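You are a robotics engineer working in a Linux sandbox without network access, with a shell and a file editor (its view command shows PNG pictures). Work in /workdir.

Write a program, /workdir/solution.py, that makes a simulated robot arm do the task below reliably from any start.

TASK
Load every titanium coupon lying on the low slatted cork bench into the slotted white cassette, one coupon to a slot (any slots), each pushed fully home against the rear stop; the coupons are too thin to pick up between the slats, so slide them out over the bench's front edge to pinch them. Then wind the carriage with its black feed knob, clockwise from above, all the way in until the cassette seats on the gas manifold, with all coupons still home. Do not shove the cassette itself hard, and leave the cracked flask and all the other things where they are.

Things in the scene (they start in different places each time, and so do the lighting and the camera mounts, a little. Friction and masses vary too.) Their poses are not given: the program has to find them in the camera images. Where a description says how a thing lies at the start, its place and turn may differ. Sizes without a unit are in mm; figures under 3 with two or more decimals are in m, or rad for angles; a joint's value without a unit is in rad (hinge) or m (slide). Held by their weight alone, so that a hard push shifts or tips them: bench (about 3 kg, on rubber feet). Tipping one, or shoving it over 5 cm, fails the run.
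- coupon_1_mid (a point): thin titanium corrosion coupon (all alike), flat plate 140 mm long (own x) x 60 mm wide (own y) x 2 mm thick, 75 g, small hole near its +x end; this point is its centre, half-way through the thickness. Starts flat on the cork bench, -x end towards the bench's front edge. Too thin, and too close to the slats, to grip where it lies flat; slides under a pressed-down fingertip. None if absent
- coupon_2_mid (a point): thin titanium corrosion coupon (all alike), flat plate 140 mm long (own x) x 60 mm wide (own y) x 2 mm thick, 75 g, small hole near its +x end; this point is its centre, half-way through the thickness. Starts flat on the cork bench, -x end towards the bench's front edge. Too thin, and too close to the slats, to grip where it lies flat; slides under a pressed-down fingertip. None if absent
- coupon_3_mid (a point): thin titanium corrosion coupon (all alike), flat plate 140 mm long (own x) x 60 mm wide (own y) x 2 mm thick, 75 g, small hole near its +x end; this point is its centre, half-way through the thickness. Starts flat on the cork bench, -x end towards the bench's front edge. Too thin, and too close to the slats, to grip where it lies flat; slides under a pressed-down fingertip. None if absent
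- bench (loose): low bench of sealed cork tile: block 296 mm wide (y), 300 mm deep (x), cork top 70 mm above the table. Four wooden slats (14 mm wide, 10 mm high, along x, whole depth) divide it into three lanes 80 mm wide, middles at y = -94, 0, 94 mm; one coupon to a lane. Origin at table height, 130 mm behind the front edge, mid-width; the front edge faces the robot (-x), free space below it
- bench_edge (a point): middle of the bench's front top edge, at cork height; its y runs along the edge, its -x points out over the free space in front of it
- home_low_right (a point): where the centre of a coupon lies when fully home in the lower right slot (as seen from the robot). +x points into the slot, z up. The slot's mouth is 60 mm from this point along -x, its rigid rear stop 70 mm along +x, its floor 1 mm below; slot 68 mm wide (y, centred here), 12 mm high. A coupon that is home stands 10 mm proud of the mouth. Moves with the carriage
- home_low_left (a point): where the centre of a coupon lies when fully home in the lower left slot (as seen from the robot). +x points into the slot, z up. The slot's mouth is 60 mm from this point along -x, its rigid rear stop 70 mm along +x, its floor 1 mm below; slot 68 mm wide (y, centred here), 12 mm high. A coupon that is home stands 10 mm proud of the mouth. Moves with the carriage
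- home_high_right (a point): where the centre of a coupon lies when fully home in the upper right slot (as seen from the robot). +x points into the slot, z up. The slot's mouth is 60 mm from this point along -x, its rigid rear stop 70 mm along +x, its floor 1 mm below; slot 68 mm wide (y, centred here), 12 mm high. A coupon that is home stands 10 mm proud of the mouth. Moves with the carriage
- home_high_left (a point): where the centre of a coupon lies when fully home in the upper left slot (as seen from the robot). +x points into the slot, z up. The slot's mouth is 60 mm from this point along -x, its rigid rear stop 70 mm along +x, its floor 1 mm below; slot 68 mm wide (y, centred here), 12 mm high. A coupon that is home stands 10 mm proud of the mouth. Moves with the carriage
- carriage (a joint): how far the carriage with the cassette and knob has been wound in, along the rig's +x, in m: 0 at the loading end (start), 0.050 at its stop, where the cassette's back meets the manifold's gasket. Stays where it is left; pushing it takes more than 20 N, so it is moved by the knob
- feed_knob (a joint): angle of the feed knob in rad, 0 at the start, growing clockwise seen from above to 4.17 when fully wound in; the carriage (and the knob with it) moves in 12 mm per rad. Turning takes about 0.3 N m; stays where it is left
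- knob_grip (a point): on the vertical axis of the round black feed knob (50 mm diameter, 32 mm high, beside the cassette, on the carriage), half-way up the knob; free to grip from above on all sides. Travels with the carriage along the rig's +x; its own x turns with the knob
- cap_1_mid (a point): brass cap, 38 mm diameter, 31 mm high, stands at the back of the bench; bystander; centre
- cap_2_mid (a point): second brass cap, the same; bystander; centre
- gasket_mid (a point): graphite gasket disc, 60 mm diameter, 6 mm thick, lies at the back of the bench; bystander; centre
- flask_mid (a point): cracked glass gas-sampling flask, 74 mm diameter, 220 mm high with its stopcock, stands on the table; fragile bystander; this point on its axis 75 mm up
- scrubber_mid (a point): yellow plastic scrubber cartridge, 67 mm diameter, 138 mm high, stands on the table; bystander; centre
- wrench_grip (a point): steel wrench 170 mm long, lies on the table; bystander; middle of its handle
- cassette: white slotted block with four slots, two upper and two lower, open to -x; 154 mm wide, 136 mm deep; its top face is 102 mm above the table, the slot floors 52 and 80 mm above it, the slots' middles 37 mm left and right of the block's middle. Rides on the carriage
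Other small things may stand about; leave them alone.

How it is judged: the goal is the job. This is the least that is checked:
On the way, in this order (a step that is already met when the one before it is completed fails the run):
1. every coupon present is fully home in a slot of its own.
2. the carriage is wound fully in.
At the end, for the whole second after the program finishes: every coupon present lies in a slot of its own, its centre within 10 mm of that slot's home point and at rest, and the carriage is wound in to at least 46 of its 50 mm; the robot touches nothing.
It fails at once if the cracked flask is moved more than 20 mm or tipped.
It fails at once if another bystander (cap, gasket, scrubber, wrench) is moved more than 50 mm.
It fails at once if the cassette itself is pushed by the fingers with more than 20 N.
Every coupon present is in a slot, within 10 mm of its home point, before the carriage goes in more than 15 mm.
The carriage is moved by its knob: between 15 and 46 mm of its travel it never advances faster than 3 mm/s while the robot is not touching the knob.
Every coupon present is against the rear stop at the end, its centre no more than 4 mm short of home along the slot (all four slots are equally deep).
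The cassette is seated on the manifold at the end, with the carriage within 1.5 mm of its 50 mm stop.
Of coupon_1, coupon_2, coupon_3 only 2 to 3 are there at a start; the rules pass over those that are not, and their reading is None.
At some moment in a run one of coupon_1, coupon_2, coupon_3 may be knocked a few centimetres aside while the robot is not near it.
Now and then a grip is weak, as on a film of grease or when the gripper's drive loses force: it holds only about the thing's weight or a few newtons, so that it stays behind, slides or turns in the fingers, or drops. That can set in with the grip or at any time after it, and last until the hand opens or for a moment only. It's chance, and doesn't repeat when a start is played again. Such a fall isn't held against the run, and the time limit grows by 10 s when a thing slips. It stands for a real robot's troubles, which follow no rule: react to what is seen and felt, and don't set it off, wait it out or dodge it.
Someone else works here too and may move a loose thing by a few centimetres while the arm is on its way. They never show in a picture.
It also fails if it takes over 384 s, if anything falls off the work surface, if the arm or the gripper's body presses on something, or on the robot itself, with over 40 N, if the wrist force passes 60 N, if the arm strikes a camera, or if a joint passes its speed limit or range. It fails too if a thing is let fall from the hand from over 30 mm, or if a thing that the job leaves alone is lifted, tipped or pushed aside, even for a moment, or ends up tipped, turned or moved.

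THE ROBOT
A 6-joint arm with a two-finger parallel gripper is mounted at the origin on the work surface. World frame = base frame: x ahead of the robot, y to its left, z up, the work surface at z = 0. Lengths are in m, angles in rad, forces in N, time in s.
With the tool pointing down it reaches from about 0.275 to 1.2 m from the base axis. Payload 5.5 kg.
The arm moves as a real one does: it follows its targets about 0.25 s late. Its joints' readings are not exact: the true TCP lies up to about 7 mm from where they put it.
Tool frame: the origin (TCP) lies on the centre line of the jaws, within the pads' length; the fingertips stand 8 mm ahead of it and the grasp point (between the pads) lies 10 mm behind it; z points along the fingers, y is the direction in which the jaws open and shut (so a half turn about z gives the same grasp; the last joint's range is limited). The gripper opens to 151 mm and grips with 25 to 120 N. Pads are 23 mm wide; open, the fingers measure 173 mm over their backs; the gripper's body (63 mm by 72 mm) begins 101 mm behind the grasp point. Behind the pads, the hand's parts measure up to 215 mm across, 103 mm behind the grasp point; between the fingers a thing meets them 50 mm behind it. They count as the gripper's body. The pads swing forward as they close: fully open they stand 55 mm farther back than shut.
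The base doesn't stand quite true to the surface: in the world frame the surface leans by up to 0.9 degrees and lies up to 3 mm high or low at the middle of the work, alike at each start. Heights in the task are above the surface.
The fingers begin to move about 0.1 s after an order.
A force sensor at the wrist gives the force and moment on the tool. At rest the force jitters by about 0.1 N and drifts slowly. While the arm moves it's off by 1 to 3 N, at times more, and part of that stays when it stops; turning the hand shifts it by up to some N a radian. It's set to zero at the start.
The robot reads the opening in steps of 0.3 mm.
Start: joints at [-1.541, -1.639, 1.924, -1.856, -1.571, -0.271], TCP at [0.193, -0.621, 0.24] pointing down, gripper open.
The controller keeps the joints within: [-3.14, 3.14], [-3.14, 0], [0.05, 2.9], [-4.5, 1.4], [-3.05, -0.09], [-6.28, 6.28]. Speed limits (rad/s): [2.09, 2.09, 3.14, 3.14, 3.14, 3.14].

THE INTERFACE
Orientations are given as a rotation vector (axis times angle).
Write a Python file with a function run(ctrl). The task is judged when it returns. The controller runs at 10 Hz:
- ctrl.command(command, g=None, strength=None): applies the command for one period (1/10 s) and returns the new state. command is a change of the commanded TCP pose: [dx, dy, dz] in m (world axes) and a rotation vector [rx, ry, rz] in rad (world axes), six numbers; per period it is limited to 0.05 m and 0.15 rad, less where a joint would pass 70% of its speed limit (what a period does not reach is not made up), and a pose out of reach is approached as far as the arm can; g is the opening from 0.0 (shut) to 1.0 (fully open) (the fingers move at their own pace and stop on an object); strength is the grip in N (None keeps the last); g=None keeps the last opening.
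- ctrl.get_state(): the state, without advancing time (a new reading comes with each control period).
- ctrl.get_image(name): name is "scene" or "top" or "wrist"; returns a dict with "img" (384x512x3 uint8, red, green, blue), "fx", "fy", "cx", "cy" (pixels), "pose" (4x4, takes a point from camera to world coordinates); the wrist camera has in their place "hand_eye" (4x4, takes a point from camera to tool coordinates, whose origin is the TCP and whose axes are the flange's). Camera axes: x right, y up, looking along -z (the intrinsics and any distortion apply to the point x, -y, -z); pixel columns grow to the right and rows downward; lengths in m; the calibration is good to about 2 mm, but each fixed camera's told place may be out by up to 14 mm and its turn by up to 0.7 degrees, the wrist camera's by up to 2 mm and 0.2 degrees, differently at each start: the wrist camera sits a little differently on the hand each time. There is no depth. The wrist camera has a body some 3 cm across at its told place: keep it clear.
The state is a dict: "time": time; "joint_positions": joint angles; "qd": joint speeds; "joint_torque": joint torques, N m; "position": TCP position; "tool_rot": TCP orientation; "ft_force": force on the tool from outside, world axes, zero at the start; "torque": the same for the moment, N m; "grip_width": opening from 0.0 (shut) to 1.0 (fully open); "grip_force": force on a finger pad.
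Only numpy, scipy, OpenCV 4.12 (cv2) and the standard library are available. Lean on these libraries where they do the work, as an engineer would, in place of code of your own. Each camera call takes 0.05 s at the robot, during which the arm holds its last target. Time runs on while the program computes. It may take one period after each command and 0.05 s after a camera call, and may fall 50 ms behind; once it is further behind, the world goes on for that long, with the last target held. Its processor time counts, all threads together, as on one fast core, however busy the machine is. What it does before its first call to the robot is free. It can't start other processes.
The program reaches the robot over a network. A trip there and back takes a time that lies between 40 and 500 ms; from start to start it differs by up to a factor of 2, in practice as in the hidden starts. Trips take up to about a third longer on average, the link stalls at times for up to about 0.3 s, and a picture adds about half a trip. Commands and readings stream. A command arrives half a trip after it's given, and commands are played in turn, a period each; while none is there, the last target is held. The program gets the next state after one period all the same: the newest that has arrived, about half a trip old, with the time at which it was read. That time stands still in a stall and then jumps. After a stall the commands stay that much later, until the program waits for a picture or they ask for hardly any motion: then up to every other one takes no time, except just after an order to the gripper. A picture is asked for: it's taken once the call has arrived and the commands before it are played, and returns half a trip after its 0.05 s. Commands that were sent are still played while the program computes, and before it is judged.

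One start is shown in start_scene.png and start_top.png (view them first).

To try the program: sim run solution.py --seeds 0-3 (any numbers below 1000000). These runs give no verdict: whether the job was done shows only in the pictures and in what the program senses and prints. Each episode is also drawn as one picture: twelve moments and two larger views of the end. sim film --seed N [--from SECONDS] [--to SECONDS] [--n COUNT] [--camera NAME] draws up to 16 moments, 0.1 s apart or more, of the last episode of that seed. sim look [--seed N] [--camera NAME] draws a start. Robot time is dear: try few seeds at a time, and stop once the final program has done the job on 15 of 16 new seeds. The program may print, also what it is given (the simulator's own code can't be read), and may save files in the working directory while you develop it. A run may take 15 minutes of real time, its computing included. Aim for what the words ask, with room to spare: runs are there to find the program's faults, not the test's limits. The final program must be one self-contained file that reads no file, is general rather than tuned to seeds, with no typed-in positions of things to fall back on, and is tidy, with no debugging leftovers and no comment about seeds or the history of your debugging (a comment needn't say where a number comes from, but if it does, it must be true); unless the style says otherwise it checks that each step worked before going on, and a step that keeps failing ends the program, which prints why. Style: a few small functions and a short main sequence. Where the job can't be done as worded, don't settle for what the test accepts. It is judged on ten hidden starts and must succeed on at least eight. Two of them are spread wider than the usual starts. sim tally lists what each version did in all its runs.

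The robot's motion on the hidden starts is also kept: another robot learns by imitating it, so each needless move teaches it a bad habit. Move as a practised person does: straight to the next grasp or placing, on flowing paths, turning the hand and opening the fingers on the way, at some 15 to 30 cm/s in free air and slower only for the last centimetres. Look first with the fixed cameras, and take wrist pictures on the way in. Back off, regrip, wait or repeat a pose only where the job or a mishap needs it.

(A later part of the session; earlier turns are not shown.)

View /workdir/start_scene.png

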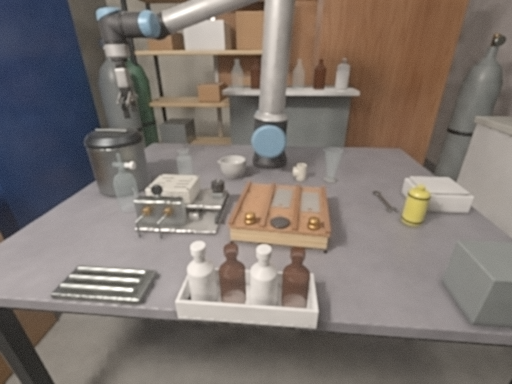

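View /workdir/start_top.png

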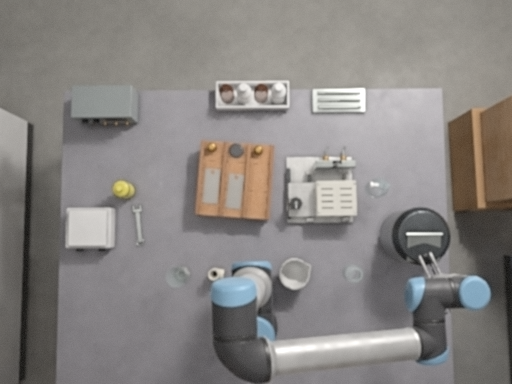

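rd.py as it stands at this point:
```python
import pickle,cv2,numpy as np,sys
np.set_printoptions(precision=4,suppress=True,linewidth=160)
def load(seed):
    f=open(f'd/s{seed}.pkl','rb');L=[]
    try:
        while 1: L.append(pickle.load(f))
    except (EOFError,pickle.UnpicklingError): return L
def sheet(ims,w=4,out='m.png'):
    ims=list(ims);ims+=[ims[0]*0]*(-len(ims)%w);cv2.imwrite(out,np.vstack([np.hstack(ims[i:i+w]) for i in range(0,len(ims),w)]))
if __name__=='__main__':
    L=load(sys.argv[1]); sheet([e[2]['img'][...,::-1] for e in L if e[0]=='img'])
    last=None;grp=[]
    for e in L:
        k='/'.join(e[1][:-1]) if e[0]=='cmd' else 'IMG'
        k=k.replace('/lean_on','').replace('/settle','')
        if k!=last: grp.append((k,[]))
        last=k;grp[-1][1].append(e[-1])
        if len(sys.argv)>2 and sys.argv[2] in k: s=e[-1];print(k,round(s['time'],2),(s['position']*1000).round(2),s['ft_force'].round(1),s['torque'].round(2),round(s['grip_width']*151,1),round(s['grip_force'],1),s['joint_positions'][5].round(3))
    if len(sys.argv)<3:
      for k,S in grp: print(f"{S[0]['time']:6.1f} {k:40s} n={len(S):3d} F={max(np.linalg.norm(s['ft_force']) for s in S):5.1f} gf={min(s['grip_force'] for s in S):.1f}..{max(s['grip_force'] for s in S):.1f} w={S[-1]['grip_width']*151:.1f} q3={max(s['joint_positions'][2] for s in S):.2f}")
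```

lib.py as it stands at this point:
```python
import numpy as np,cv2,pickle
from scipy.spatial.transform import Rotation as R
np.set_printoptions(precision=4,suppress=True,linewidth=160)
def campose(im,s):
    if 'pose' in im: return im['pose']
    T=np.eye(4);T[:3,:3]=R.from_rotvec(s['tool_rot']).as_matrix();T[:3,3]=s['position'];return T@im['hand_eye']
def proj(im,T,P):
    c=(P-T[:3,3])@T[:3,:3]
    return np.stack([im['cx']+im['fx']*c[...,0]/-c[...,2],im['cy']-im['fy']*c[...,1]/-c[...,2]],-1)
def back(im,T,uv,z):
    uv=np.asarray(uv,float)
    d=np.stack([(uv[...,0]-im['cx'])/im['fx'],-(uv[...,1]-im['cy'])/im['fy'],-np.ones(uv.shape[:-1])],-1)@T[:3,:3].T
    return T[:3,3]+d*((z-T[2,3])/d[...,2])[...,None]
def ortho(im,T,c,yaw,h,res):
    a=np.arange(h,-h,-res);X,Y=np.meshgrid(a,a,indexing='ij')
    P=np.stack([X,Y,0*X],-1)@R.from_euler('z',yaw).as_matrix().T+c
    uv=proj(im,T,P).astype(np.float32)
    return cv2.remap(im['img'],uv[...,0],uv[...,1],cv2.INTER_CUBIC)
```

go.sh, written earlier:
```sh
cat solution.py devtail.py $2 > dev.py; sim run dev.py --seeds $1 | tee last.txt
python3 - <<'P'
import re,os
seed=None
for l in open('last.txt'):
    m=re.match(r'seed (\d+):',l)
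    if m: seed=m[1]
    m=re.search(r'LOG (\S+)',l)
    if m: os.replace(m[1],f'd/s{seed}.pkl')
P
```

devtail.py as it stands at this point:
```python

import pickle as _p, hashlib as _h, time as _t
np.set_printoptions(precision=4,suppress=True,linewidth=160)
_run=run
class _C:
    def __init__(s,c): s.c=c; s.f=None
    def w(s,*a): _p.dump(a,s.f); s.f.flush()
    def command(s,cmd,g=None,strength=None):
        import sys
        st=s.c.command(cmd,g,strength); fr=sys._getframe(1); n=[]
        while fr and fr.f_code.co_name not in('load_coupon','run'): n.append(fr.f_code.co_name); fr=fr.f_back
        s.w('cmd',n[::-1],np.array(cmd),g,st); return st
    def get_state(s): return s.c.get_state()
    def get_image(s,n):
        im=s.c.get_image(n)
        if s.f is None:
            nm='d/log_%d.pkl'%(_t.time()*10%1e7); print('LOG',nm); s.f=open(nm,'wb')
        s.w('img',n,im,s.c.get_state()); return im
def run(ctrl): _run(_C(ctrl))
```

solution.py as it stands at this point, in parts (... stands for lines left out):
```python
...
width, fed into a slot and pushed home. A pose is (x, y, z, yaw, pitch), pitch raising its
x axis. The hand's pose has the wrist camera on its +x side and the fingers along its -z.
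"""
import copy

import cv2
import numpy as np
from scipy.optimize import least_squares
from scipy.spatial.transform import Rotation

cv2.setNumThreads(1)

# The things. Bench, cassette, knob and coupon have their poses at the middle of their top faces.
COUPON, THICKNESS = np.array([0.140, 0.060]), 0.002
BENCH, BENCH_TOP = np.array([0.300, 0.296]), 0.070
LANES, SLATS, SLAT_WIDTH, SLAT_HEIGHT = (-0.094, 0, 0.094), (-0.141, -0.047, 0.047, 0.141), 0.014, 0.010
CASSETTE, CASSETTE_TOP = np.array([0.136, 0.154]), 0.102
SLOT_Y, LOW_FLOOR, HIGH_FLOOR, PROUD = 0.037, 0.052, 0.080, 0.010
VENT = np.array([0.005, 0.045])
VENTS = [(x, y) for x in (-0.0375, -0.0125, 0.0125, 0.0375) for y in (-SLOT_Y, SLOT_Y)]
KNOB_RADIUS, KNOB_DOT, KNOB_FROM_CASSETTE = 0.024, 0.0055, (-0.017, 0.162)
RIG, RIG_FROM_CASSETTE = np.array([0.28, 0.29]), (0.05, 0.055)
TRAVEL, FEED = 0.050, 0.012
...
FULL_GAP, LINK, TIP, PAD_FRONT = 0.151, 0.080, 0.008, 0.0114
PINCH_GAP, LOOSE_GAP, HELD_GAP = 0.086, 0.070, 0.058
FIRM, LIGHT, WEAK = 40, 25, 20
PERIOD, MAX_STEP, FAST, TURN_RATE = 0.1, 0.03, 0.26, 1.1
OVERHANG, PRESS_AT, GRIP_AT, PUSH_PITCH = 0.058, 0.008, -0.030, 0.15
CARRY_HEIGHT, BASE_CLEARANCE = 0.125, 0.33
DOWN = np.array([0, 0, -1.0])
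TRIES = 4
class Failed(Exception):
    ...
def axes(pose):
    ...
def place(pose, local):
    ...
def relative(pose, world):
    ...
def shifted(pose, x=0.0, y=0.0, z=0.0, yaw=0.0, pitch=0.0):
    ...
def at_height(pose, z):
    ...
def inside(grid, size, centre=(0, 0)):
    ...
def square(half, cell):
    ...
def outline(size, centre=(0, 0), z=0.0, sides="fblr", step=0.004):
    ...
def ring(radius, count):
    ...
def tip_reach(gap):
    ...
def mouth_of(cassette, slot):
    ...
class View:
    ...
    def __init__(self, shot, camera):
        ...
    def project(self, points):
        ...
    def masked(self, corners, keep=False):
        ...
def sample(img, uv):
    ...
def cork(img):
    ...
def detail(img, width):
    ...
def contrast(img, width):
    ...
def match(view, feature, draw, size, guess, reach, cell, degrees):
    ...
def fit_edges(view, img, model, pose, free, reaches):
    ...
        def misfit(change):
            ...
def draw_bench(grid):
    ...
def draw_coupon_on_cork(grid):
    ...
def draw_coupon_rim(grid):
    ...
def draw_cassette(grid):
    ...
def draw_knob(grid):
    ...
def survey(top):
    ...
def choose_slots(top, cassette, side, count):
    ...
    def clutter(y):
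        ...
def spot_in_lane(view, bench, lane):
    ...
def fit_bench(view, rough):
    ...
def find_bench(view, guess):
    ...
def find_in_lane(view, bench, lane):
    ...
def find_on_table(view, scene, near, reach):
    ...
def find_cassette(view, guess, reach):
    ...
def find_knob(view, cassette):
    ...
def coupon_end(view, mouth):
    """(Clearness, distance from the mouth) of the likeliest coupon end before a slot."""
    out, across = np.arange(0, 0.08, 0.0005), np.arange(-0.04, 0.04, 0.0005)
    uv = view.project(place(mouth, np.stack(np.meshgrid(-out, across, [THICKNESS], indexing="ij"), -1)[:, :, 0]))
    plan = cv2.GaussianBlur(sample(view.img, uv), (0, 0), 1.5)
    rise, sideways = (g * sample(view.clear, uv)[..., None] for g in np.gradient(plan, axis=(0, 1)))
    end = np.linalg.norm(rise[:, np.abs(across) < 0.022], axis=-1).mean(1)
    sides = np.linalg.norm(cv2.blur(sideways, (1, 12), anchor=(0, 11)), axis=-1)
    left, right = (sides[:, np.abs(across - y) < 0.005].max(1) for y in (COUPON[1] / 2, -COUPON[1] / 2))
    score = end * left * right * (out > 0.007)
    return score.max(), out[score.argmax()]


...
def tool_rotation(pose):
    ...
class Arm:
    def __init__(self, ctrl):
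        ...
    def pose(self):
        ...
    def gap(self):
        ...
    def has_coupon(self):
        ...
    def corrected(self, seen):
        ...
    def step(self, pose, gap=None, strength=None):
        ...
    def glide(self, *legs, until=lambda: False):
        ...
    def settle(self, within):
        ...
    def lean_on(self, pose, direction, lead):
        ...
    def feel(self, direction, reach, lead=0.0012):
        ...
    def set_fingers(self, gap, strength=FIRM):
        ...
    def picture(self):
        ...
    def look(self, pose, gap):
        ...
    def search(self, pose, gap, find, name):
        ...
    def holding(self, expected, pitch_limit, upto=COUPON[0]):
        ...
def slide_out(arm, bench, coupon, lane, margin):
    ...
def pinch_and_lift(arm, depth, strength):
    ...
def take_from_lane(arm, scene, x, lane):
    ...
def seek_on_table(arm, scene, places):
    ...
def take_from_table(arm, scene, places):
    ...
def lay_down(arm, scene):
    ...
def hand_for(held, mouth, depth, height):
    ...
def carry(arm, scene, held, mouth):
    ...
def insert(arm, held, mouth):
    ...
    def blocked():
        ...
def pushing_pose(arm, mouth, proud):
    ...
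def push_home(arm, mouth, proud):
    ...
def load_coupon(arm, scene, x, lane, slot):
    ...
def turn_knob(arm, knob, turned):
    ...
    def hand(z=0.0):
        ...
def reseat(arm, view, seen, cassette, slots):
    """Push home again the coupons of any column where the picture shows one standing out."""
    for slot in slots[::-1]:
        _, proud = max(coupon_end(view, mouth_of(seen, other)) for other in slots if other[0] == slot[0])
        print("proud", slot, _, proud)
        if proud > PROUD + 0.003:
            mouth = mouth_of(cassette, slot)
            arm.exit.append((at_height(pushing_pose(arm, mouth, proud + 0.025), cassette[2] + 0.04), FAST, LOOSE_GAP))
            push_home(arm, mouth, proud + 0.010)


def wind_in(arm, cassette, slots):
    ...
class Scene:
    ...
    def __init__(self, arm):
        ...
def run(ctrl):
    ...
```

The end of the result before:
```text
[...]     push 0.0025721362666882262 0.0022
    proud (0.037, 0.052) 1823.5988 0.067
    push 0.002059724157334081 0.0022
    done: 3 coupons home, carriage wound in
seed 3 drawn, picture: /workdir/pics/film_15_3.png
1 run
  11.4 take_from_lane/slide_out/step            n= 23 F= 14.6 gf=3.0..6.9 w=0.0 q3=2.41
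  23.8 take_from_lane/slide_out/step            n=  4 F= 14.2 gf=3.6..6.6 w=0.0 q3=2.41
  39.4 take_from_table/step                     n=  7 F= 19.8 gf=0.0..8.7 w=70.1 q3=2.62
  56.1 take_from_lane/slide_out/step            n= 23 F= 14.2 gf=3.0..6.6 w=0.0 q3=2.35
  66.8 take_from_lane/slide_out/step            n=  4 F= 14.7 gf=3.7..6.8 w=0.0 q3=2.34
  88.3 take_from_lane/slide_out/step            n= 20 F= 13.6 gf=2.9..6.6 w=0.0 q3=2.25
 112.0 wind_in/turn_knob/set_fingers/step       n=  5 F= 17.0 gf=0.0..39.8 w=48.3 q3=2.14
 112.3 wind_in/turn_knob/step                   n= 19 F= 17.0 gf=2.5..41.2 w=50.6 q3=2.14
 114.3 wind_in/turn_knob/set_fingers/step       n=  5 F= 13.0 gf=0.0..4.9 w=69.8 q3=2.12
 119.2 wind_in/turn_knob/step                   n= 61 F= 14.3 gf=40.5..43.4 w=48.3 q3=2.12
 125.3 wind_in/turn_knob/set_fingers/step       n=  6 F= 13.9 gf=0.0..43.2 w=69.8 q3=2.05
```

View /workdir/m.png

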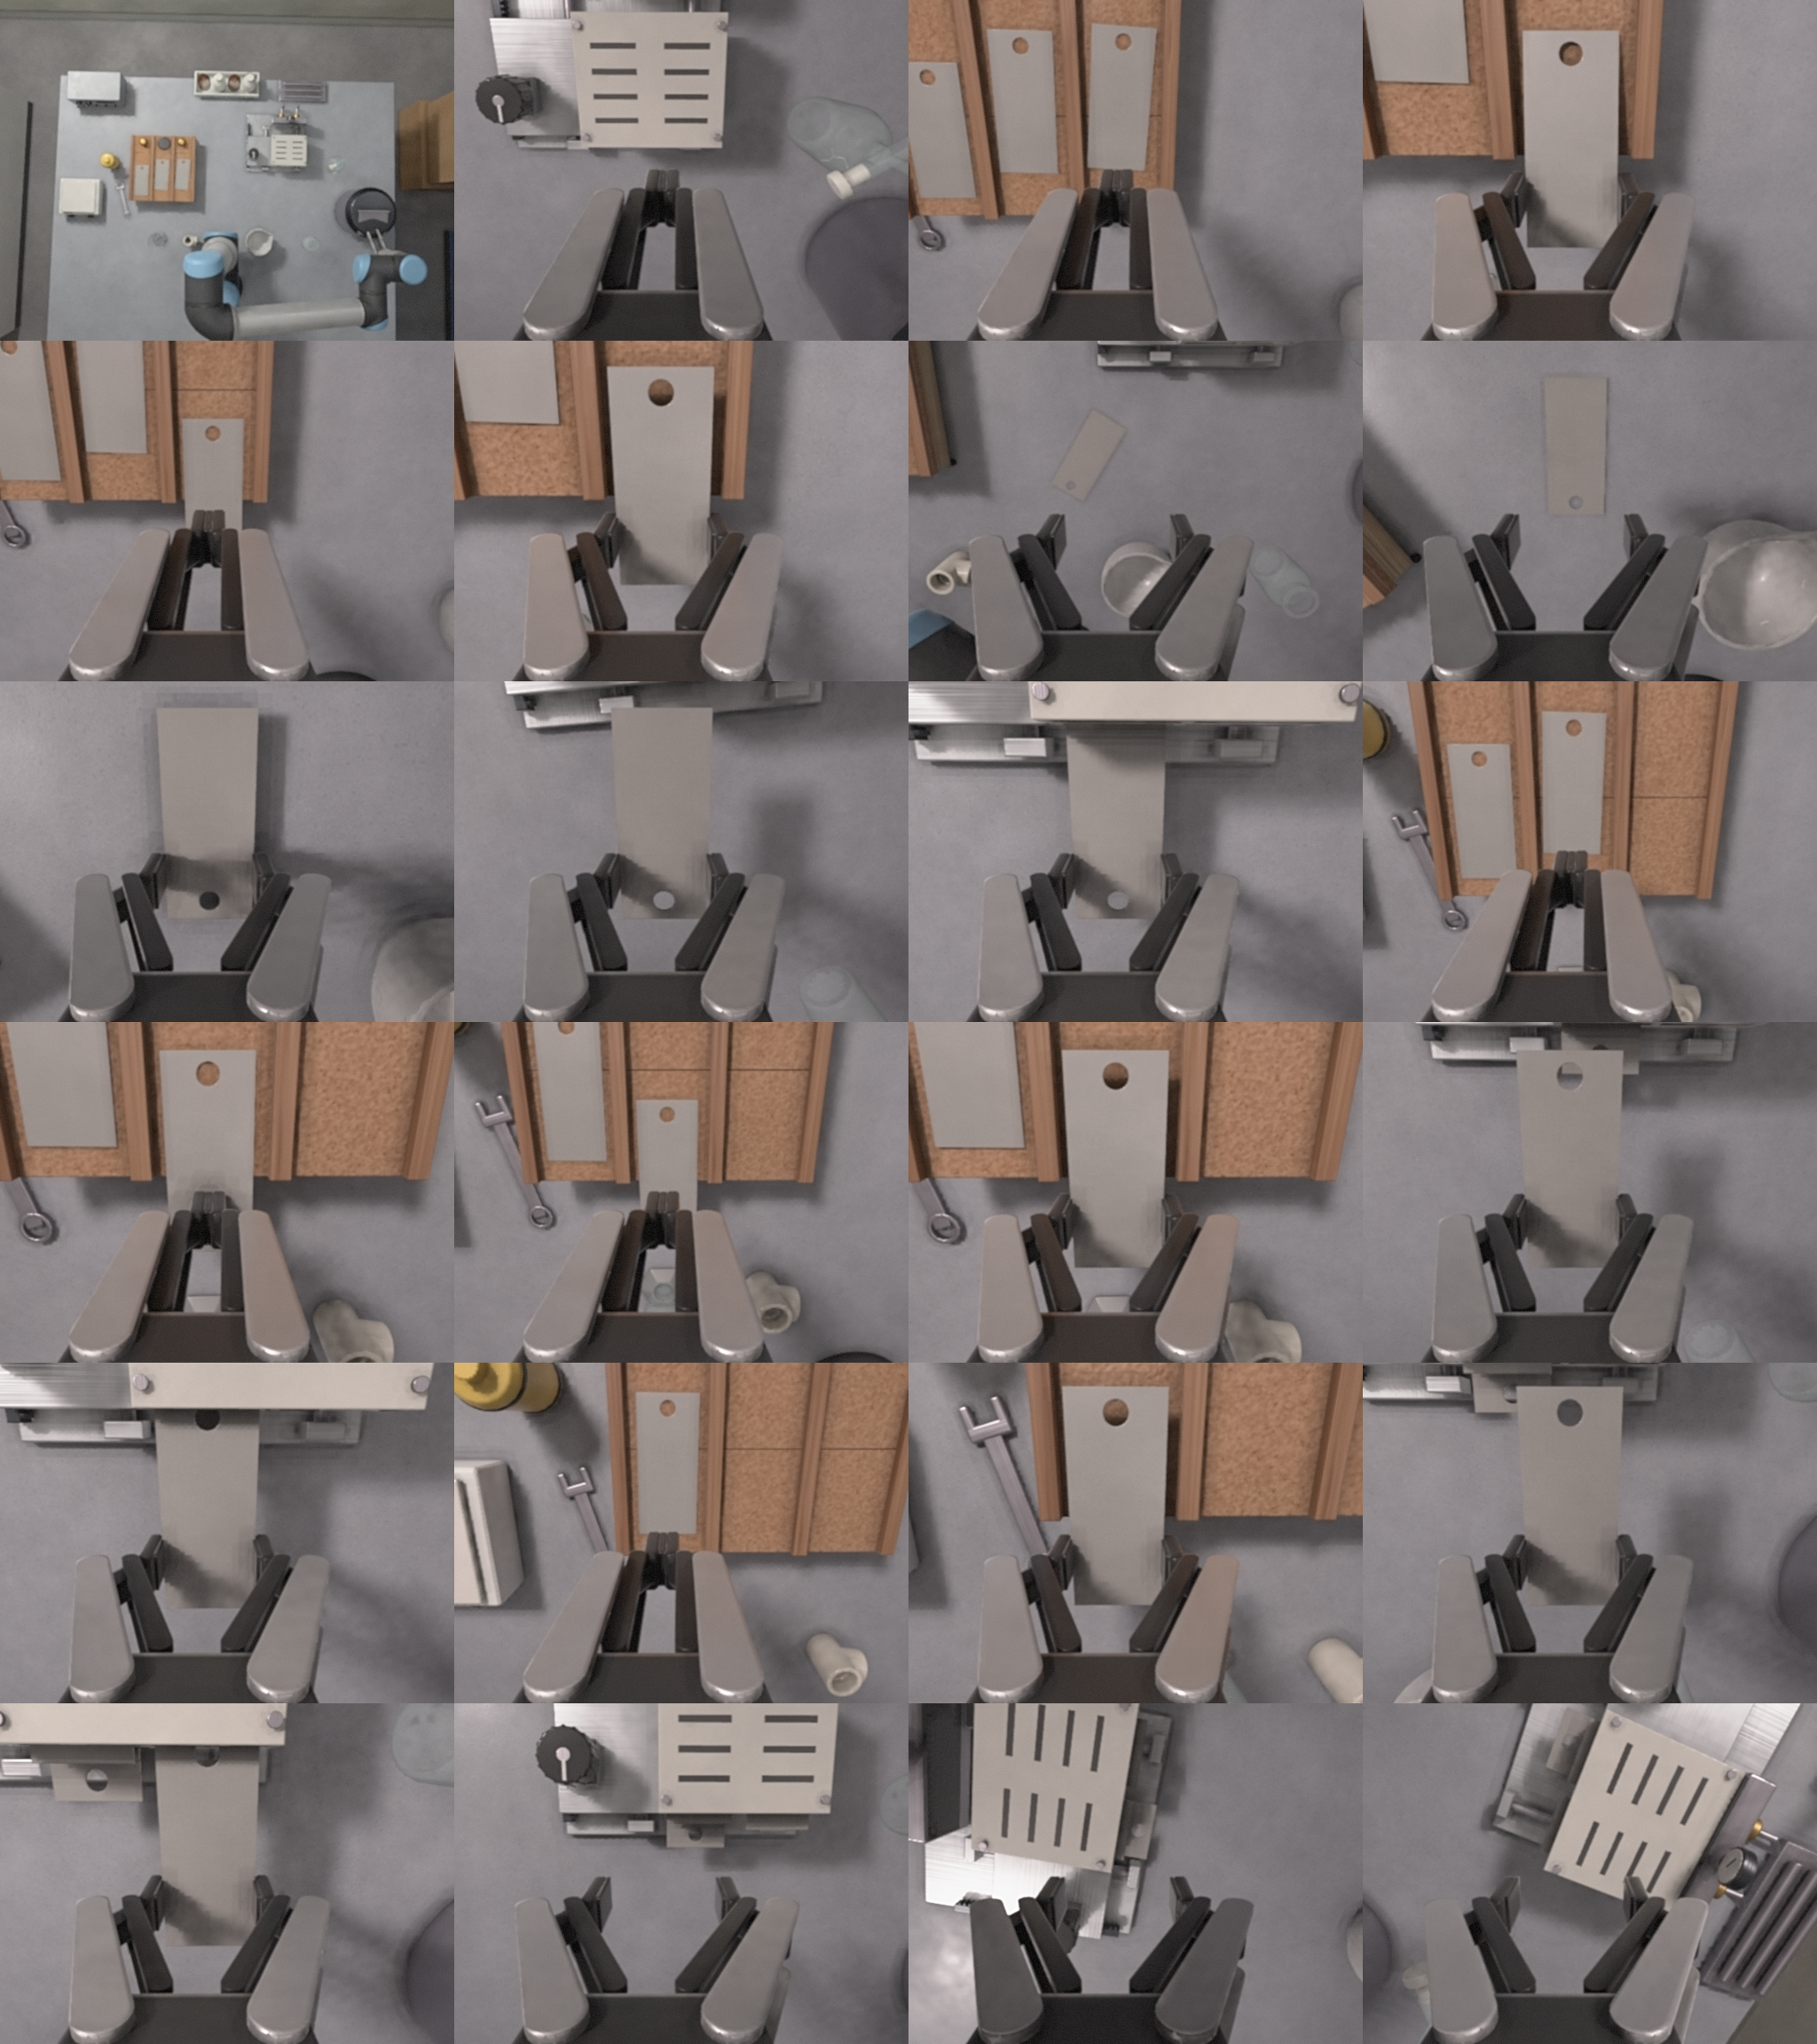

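```bash
cd /workdir; python3 - <<'E'
s=open('solution.py').read()
a="""    score = end * left * right * (out > 0.007)
    return score.max(), out[score.argmax()]"""
assert a in s
s=s.replace(a,"""    score = np.min([end, left, right], 0) * (out > 0.007)
    return score.max(), out[score.argmax()]""")
open('solution.py','w').write(s)
E
cat > a9.py <<'E'
import solution,sys
from solution import *
from rd import load,sheet
from lib import campose
solution.print=lambda *a:None
ims=[]
for seed in sys.argv[1:]:
    I=[e for e in load(seed) if e[0]=='img']
    V=[View(e[2],campose(e[2],e[3])) for e in I]
    _,rough,cs=survey(V[0]); c=find_cassette(V[1],rough,.06)
    for k in range(len(V)-3,len(V)):
        z=I[k][3]['position'][2]
        if z<.18 or I[k][3]['grip_width']<.43: continue
        seen=find_cassette(V[k],shifted(c,.025),.04)
        if seen is None: continue
        r=[coupon_end(V[k],mouth_of(seen,(y,f))) for y in(.037,-.037) for f in(.08,.052)]
        print(seed,k,[(round(float(a),1),round(b*1000,1).item()) for a,b in r])
        g=np.stack(np.meshgrid(np.arange(.02,-.09,-.0005),np.arange(.09,-.09,-.0005),[0.002],indexing='ij'),-1)[:,:,0]
        ims.append(sample(V[k].img,V[k].project(place(mouth_of(seen,(0,.08)),g)))[...,::-1].astype(np.uint8))
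sheet(ims,4)
E
python3 a9.py 0 1 2 3
```

View /workdir/m.png

```text
0 10 [(10.2, 9.0), (7.8, 9.5), (8.5, 9.0), (7.4, 12.5)]
0 11 [(9.8, 9.0), (9.2, 9.5), (3.3, 11.5), (5.5, 11.0)]
1 20 [(13.7, 10.0), (12.2, 11.0), (3.4, 8.5), (5.7, 12.0)]
1 21 [(5.5, 10.0), (1.4, 66.0), (3.8, 10.0), (4.0, 11.5)]
2 11 [(5.1, 10.0), (0.7, 23.0), (4.7, 9.5), (1.7, 17.5)]
2 12 [(7.8, 10.0), (7.2, 10.0), (12.7, 10.0), (2.5, 55.0)]
3 21 [(2.4, 9.0), (8.1, 35.5), (5.7, 16.0), (3.8, 20.5)]
3 22 [(13.0, 33.0), (12.4, 35.5), (1.9, 31.0), (1.9, 33.5)]
3 23 [(6.1, 32.5), (6.2, 35.0), (2.8, 60.5), (2.8, 58.5)]
```

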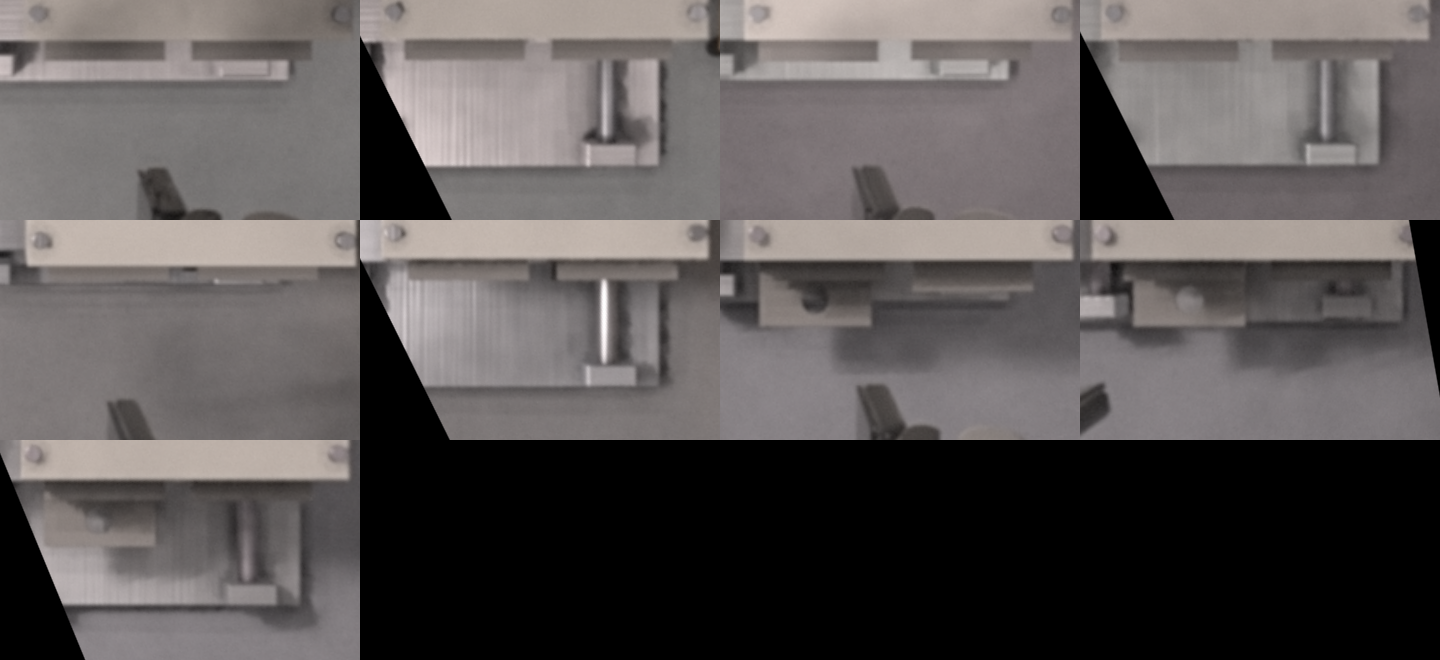

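```bash
cd /workdir; python3 - <<'E'
s=open('solution.py').read()
def rep(a,b):
    global s
    assert a in s,a
    s=s.replace(a,b)
rep("* (out > 0.007)","* (out > 0.007) * (end == maximum_filter1d(end, 7))")
rep("from scipy.optimize","from scipy.ndimage import maximum_filter1d\nfrom scipy.optimize")
rep("end = np.linalg.norm(rise[:, np.abs(across) < 0.022], axis=-1).mean(1)","end = np.percentile(np.linalg.norm(rise[:, np.abs(across) < 0.024], axis=-1), 30, axis=1)")
rep("""        _, proud = max(""","""        clearness, proud = max(""")
rep("slot, _, proud)","slot, clearness, proud)")
rep("if proud > PROUD + 0.003:","if clearness > 3.2 and proud > PROUD + 0.003:")
open('solution.py','w').write(s)
E
python3 a9.py 0 1 2 3; bash go.sh 4-9 > /dev/null; grep -E "^seed.*:|peaks|touch|push|slip|pinch|stopped|done|travel|proud|turned|table" last.txt | cut -c1-200
```

```text
0 10 [(9.7, 10.0), (7.1, 11.0), (7.5, 10.0), (2.1, 11.0)]
0 11 [(8.7, 10.0), (8.6, 10.0), (3.1, 62.5), (3.0, 67.0)]
1 20 [(11.2, 10.5), (10.6, 11.5), (2.4, 10.0), (2.8, 11.0)]
1 21 [(5.4, 10.5), (0.8, 26.5), (3.7, 10.0), (2.5, 10.5)]
2 11 [(3.9, 11.0), (0.7, 30.0), (2.3, 11.5), (1.6, 16.5)]
2 12 [(6.5, 10.0), (5.6, 10.0), (9.7, 9.5), (2.3, 56.5)]
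3 21 [(1.9, 10.0), (5.4, 35.5), (5.7, 16.0), (2.6, 21.5)]
3 22 [(9.8, 32.5), (9.4, 35.5), (1.8, 29.5), (1.8, 32.0)]
3 23 [(5.2, 33.5), (4.9, 36.5), (2.6, 62.0), (2.4, 67.0)]
seed 4: ran (99.45 s, 0.72 s of it while the program computed)
  peaks (forces smoothed over 0.04 s; joint_speed as a share of its limit): {'wrist_N': 13.96, 'joint_speed': 0.39}
    touch 0.001226083261849406
    push 0.004015802439834918 0.0035
    touch -0.001288275134839853
    push 0.0022898726560423794 0.0022
    touch -0.0012723457767150753
    push 0.002573527503103549 0.0022
    proud (np.float64(0.037), 0.08) 3.988654 0.01
    proud (np.float64(-0.037), 0.08) 3.9080832 0.01
    proud (-0.037, 0.052) 3.9080832 0.01
    turned 4.260117043199997 True
    travel 0.050345954903045866
    proud (np.float64(0.037), 0.08) 8.909161 0.0095
    proud (np.float64(-0.037), 0.08) 11.308778 0.068
    push 0.0021451591093182903 0.0022
    proud (-0.037, 0.052) 11.308778 0.068
    push 0.0020436198375901266 0.0022
    done: 3 coupons home, carriage wound in
seed 5: ran (157.27 s, 0.44 s of it while the program computed)
  peaks (forces smoothed over 0.04 s; joint_speed as a share of its limit): {'wrist_N': 19.06, 'joint_speed': 0.36}; upsets: ['coupon_3 knocked at 77.9 s']
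    touch 0.0015184760910490758
    the coupon slipped
    table 1 0.38059064745903015 [ 0.4342 -0.3367  0.0053 -1.4164  0.    ] 0.9897959183673469 1.0
    table 1 0.3284529149532318 [ 0.4337 -0.3372  0.0059 -1.4165  0.    ] 1.0 1.0
    the coupon slipped
    table 1 0.4589608907699585 [ 0.4344 -0.3372  0.0066 -1.4043  0.    ] 1.0 1.0
    table 1 0.34772464632987976 [ 0.4334 -0.3377  0.0066 -1.4069  0.    ] 1.0 1.0
    the coupon slipped
    table 1 0.4119052290916443 [ 0.4518 -0.377   0.0068 -1.4065  0.    ] 0.9795918367346939 1.0
    table 1 0.35738813877105713 [ 0.4513 -0.3773  0.0064 -1.4073  0.    ] 1.0 1.0
    the coupon slipped
    table 1 0.42333126068115234 [ 0.4345 -0.3371  0.0067 -1.406   0.    ] 1.0 1.0
    table 1 0.3381218910217285 [ 0.4335 -0.3375  0.0063 -1.4066  0.    ] 1.0 1.0
    the coupon slipped
    table 1 0.4236348867416382 [ 0.4345 -0.3371  0.0069 -1.4075  0.    ] 0.9897959183673469 1.0
    table 1 0.3262745141983032 [ 0.4335 -0.3376  0.0066 -1.4065  0.    ] 1.0 1.0
    the coupon slipped
    stopped: a coupon could not be brought into its slot
seed 6: ran (180.69 s, 0.74 s of it while the program computed)
  peaks (forces smoothed over 0.04 s; joint_speed as a share of its limit): {'wrist_N': 18.42, 'joint_speed': 0.38}; upsets: ['coupon_1 knocked at 28.9 s']
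    touch -0.0014717904331534304
    push 0.003918385191154512 0.0035
    touch -0.0013702989183524694
    the coupon slipped
    table 1 0.24355678260326385 [ 0.4222  0.2484  0.0051 -1.8073  0.    ] 0.9591836734693877 1.0
    table 1 0.2331414818763733 [ 0.425   0.2494  0.0103 -1.8053  0.    ] 0.9795918367346939 1.0
    the coupon slipped
    table 1 0.2973365783691406 [ 0.4215  0.2476  0.0037 -1.7909  0.    ] 0.9591836734693877 1.0
    table 1 0.2570265233516693 [ 0.4247  0.2487  0.0093 -1.8005  0.    ] 0.9795918367346939 1.0
    the coupon slipped
    table 1 0.31369882822036743 [ 0.4219  0.2476  0.0053 -1.7868  0.    ] 0.9387755102040817 1.0
    table 1 0.21175092458724976 [ 0.4246  0.2487  0.0103 -1.7885  0.    ] 0.9897959183673469 1.0
    the coupon slipped
    table 1 0.27175402641296387 [ 0.4217  0.2475  0.0048 -1.7987  0.    ] 0.9489795918367347 1.0
    table 1 0.25241053104400635 [ 0.4248  0.2485  0.0104 -1.7915  0.    ] 1.0 1.0
    the coupon slipped
    table 1 0.31502461433410645 [ 0.4218  0.2474  0.0047 -1.7859  0.    ] 0.9591836734693877 1.0
    table 1 0.2536969780921936 [ 0.4247  0.2486  0.0092 -1.8019  0.    ] 0.9897959183673469 1.0
    the coupon slipped
    stopped: a coupon could not be brought into its slot
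seed 7: ran (76.46 s, 0.68 s of it while the program computed)
  peaks (forces smoothed over 0.04 s; joint_speed as a share of its limit): {'wrist_N': 18.61, 'joint_speed': 0.39}; upsets: ['coupon_1 knocked at 65.3 s']
    touch -0.0014265700312239699
    push 0.0042238187322236375 0.0035
    touch -0.0005334072006328017
    push 0.001864123739992933 0.0022
    proud (np.float64(-0.037), 0.08) 4.1420655 0.01
    proud (np.float64(0.037), 0.08) 2.6227167 0.01
    turned 4.275117043199996 True
    travel 0.05109166475394722
    proud (np.float64(-0.037), 0.08) 11.781113 0.0275
    push 0.0022082452466822672 0.0022
    proud (np.float64(0.037), 0.08) 3.0551698 0.01
    done: 2 coupons home, carriage wound in
seed 8: ran (155.26 s, 0.68 s of it while the program computed)
  peaks (forces smoothed over 0.04 s; joint_speed as a share of its limit): {'wrist_N': 22.74, 'joint_speed': 0.38}; upsets: ['coupon_3 knocked at 17.2 s']
    touch -0.0003552739748615974
    the coupon slipped
    table 1 0.33426690101623535 [ 0.3932  0.1361  0.0051 -1.566   0.    ] 0.9795918367346939 1.0
    table 1 0.3106931746006012 [ 0.3965  0.1382  0.008  -1.559   0.    ] 0.9795918367346939 1.0
    the coupon slipped
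    table 1 0.34188607335090637 [ 0.3927  0.1347  0.0047 -1.5511  0.    ] 0.9693877551020408 1.0
    table 1 0.29119014739990234 [ 0.3965  0.1363  0.008  -1.5472  0.    ] 1.0 1.0
    the coupon slipped
    table 1 0.36256489157676697 [ 0.3925  0.1344  0.0033 -1.5466  0.    ] 0.9285714285714286 1.0
    table 1 0.2857103645801544 [ 0.3964  0.1362  0.009  -1.5473  0.    ] 1.0 1.0
    the coupon slipped
    table 1 0.3473103642463684 [ 0.3924  0.1346  0.0028 -1.5474  0.    ] 0.8877551020408163 1.0
    table 1 0.2830994725227356 [ 0.3963  0.1363  0.0088 -1.5465  0.    ] 1.0 1.0
    the coupon slipped
    table 1 0.3945949375629425 [ 0.393   0.1341  0.0052 -1.5435  0.    ] 0.9795918367346939 1.0
    table 1 0.3095710277557373 [ 0.3964  0.1365  0.0085 -1.5489  0.    ] 1.0 1.0
    the coupon slipped
    stopped: a coupon could not be brought into its slot
seed 9: ran (101.32 s, 0.82 s of it while the program computed)
  peaks (forces smoothed over 0.04 s; joint_speed as a share of its limit): {'wrist_N': 16.73, 'joint_speed': 0.33}; upsets: ['coupon_3 knocked at 43.3 s']
    touch 0.00025431288463026447
    push 0.0029047991310575784 0.0035
    touch 0.00029149837873518325
    the pinch did not hold
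    touch 0.00014961644047603584
    push 0.002414844061402127 0.0022
    touch 0.0005259568794102748
    push 0.0018716733500979046 0.0022
    proud (np.float64(-0.037), 0.08) 3.45301 0.01
    proud (np.float64(0.037), 0.08) 5.704939 0.055
    push 0.002478917822968791 0.0022
    proud (0.037, 0.052) 5.704939 0.055
    push 0.002196164067269435 0.0022
    turned 4.2560538798186265 True
    travel 0.0514657450442543
    proud (np.float64(-0.037), 0.08) 2.3806698 0.062
    proud (np.float64(0.037), 0.08) 2.2163384 0.0095
    proud (0.037, 0.052) 2.2163384 0.0095
    done: 3 coupons home, carriage wound in
seed 4 drawn, picture: /workdir/pics/film_21_4.png
seed 5 drawn, picture: /workdir/pics/film_21_5.png
seed 6 drawn, picture: /workdir/pics/film_21_6.png
seed 7 drawn, picture: /workdir/pics/film_21_7.png
seed 8 drawn, picture: /workdir/pics/film_21_8.png
seed 9 drawn, picture: /workdir/pics/film_21_9.png
Traceback (most recent call last):
  File "<stdin>", line 7, in <module>
FileNotFoundError: [Errno 2] No such file or directory: 'd/log_2273186.pkl' -> 'd/s6.pkl'
```

```bash
cd /workdir; sed -i "s/nm='d\/log_%d.pkl'%(_t.time()\*10%1e7)/nm='d\/log_%s.pkl'%_h.md5(im['img'].tobytes()).hexdigest()[:8]/" devtail.py; grep LOG last.txt; ls -la d; grep -E "^seed.*: |held|slip" last.txt | awk '/^seed/{n=0} n++<11'
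```

```text
    LOG d/log_2273186.pkl
    LOG d/log_2273192.pkl
    LOG d/log_2273186.pkl
    LOG d/log_2273190.pkl
    LOG d/log_2275085.pkl
    LOG d/log_2275752.pkl
total 131704
drwxr-xr-x 2 agent agent     4096 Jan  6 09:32 .
drwxr-xr-x 5 agent agent     4096 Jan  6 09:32 ..
-rw-r--r-- 1 agent agent  1770462 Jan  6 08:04 e0.pkl
-rw-r--r-- 1 agent agent  4197892 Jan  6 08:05 e1.pkl
-rw-r--r-- 1 agent agent  4724972 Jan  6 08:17 e2.pkl
-rw-r--r-- 1 agent agent   362270 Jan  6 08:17 e2log.pkl
-rw-r--r-- 1 agent agent  7676963 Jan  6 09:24 log_2273190.pkl
-rw-r--r-- 1 agent agent 18341005 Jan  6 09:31 log_2275085.pkl
-rw-r--r-- 1 agent agent 11426307 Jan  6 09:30 log_2275752.pkl
-rw-r--r-- 1 agent agent  7580614 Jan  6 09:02 s0.pkl
-rw-r--r-- 1 agent agent 13864781 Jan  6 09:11 s1.pkl
-rw-r--r-- 1 agent agent  8484723 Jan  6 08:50 s2.pkl
-rw-r--r-- 1 agent agent 15362171 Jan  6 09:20 s3.pkl
-rw-r--r-- 1 agent agent 22094385 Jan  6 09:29 s4.pkl
-rw-r--r-- 1 agent agent 18936007 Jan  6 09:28 s5.pkl
seed 4: ran (99.45 s, 0.72 s of it while the program computed)
    held [0.031  0.0002 0.0057 0.0013 0.0099] 0.9696969696969697 42.38059312105179
    held [0.0311 0.0003 0.0055 0.0016 0.0082] 0.8615384615384616 42.38672375679016
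    held [0.0307 0.0002 0.0055 0.0041 0.0125] 0.95 42.390201687812805
    held [0.0308 0.0002 0.0066 0.0011 0.0229] 0.8939393939393939 42.435892671346664
    held [ 0.0308  0.0002  0.0069  0.0029 -0.0146] 0.8461538461538461 42.441334426403046
    held [0.0301 0.0001 0.006  0.0032 0.0199] 0.95 42.44468092918396
    held [ 0.0309  0.      0.0065 -0.0012  0.0126] 0.9846153846153847 42.42857649922371
    held [ 0.0325  0.      0.0071 -0.0017 -0.0215] 0.8 42.43548721075058
    held [0.031  0.     0.0059 0.0026 0.0002] 0.975 42.43780642747879
seed 5: ran (157.27 s, 0.44 s of it while the program computed)
    held [ 0.0315 -0.0006  0.0079 -0.0035  0.0253] 1.0 42.36446410417557
    held [ 0.0344 -0.0005  0.0085 -0.0037 -0.0446] 0.835820895522388 42.37183928489685
    held [ 0.0301 -0.0006  0.0067 -0.0028  0.0403] 0.975 42.37403467297554
    the coupon slipped
    held [ 0.0309 -0.0003 -0.0017  0.0059 -0.004 ] 0.9722222222222222 26.5769165931124
    held [ 0.0375 -0.0005  0.0018  0.0145 -0.1097] 0.6857142857142857 26.58759923571779
    held [ 0.0304 -0.0002 -0.0021  0.0053  0.0155] 0.9565217391304348 26.590857637274894
    the coupon slipped
    held [ 0.0306 -0.0002 -0.0021  0.004   0.0071] 0.9722222222222222 26.57675317808753
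    held [ 0.0376 -0.0006  0.0021  0.0173 -0.1153] 0.6714285714285714 26.588478874546126
seed 6: ran (180.69 s, 0.74 s of it while the program computed)
    held [ 0.0313 -0.0002  0.0094  0.0097  0.0134] 1.0 42.35153756279033
    held [ 0.0339 -0.0001  0.0102  0.0092 -0.0351] 0.8939393939393939 42.36017769493628
    held [ 0.0308 -0.0001  0.0081  0.0134  0.0099] 0.975 42.36135697981808
    held [ 0.0308 -0.0005  0.0092  0.0001 -0.0047] 0.96875 42.38099679350853
    held [ 0.0345 -0.0005  0.0101  0.0047 -0.0632] 0.8059701492537313 42.3904886841774
    held [ 0.0296 -0.0005  0.0085 -0.0038  0.0304] 0.8974358974358975 42.39166036248207
    the coupon slipped
    held [ 0.0299 -0.0001 -0.0012  0.0065 -0.0116] 0.9857142857142858 26.59750462318698
    held [ 0.0336 -0.0004  0.0008  0.0175 -0.0789] 0.7391304347826086 26.611680738478753
    held [ 0.0289 -0.0002 -0.0012  0.0063  0.0121] 0.9318181818181818 26.613366556503024
seed 7: ran (76.46 s, 0.68 s of it while the program computed)
    held [ 0.032   0.0003  0.0095 -0.0049  0.0182] 0.9692307692307692 42.391210776622756
    held [ 0.0321  0.0003  0.009  -0.0054  0.0063] 1.0 42.39801082498161
    held [ 0.0322  0.0003  0.0093 -0.0064  0.0076] 0.9743589743589743 42.40145153707999
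    held [0.0308 0.0005 0.0085 0.0017 0.0125] 0.9692307692307692 42.37079232931137
    held [ 0.0309  0.0006  0.0079  0.0013 -0.0006] 0.9538461538461539 42.38215774297714
    held [0.0302 0.0005 0.0078 0.004  0.017 ] 1.0 42.38263517618179
seed 8: ran (155.26 s, 0.68 s of it while the program computed)
    held [ 0.0313  0.0006  0.0084 -0.0024  0.0042] 0.9076923076923077 42.385977655649185
    held [ 0.0359  0.0007  0.01   -0.0017 -0.0816] 0.7313432835820896 42.393828481435776
    held [ 0.0307  0.0007  0.0071 -0.0068  0.0064] 1.0 42.396138310432434
    the coupon slipped
    held [ 0.0303  0.0011 -0.0018  0.0082 -0.0123] 0.9855072463768116 26.595765687088715
    held [ 0.0381  0.0004  0.0038  0.0262 -0.149 ] 0.6376811594202898 26.61107187217567
    the coupon slipped
    held [ 0.0301  0.0011 -0.0016  0.0069 -0.0175] 0.9705882352941176 26.59680796408793
    held [ 0.0344  0.0009  0.001   0.0114 -0.0935] 0.6811594202898551 26.61166488091112
    held [ 0.0289  0.0011 -0.0021  0.0034  0.0027] 0.975609756097561 26.614175291906577
seed 9: ran (101.32 s, 0.82 s of it while the program computed)
    held [ 0.0307 -0.0009  0.0089 -0.001   0.0246] 0.9850746268656716 42.40871965885162
    held [ 0.0306 -0.0008  0.0083  0.0005  0.0165] 0.9402985074626866 42.41443678736687
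    held [ 0.0307 -0.0008  0.0084 -0.0003  0.0162] 0.926829268292683 42.41845339536667
    held [ 0.031  -0.0008  0.0374  0.0657 -0.3306] 0.8363636363636363 0.0
    held [ 0.0313 -0.0012  0.0078 -0.0133  0.0201] 1.0 42.34782267361879
    held [ 0.0313 -0.0012  0.0074 -0.012   0.0089] 0.8787878787878788 42.350763886934146
    held [ 0.0306 -0.0011  0.007  -0.0115  0.0169] 0.95 42.35716718947515
    held [ 0.0315 -0.0008  0.0087  0.0011  0.0218] 0.9850746268656716 42.38701477646828
    held [ 0.0316 -0.0008  0.0078  0.004   0.0064] 0.9253731343283582 42.39497199654579
    held [ 0.0318 -0.0007  0.0081  0.0037  0.0057] 0.975609756097561 42.39737167954445
seed 4 drawn, picture: /workdir/pics/film_21_4.png
seed 5 drawn, picture: /workdir/pics/film_21_5.png
seed 6 drawn, picture: /workdir/pics/film_21_6.png
seed 7 drawn, picture: /workdir/pics/film_21_7.png
seed 8 drawn, picture: /workdir/pics/film_21_8.png
seed 9 drawn, picture: /workdir/pics/film_21_9.png
```

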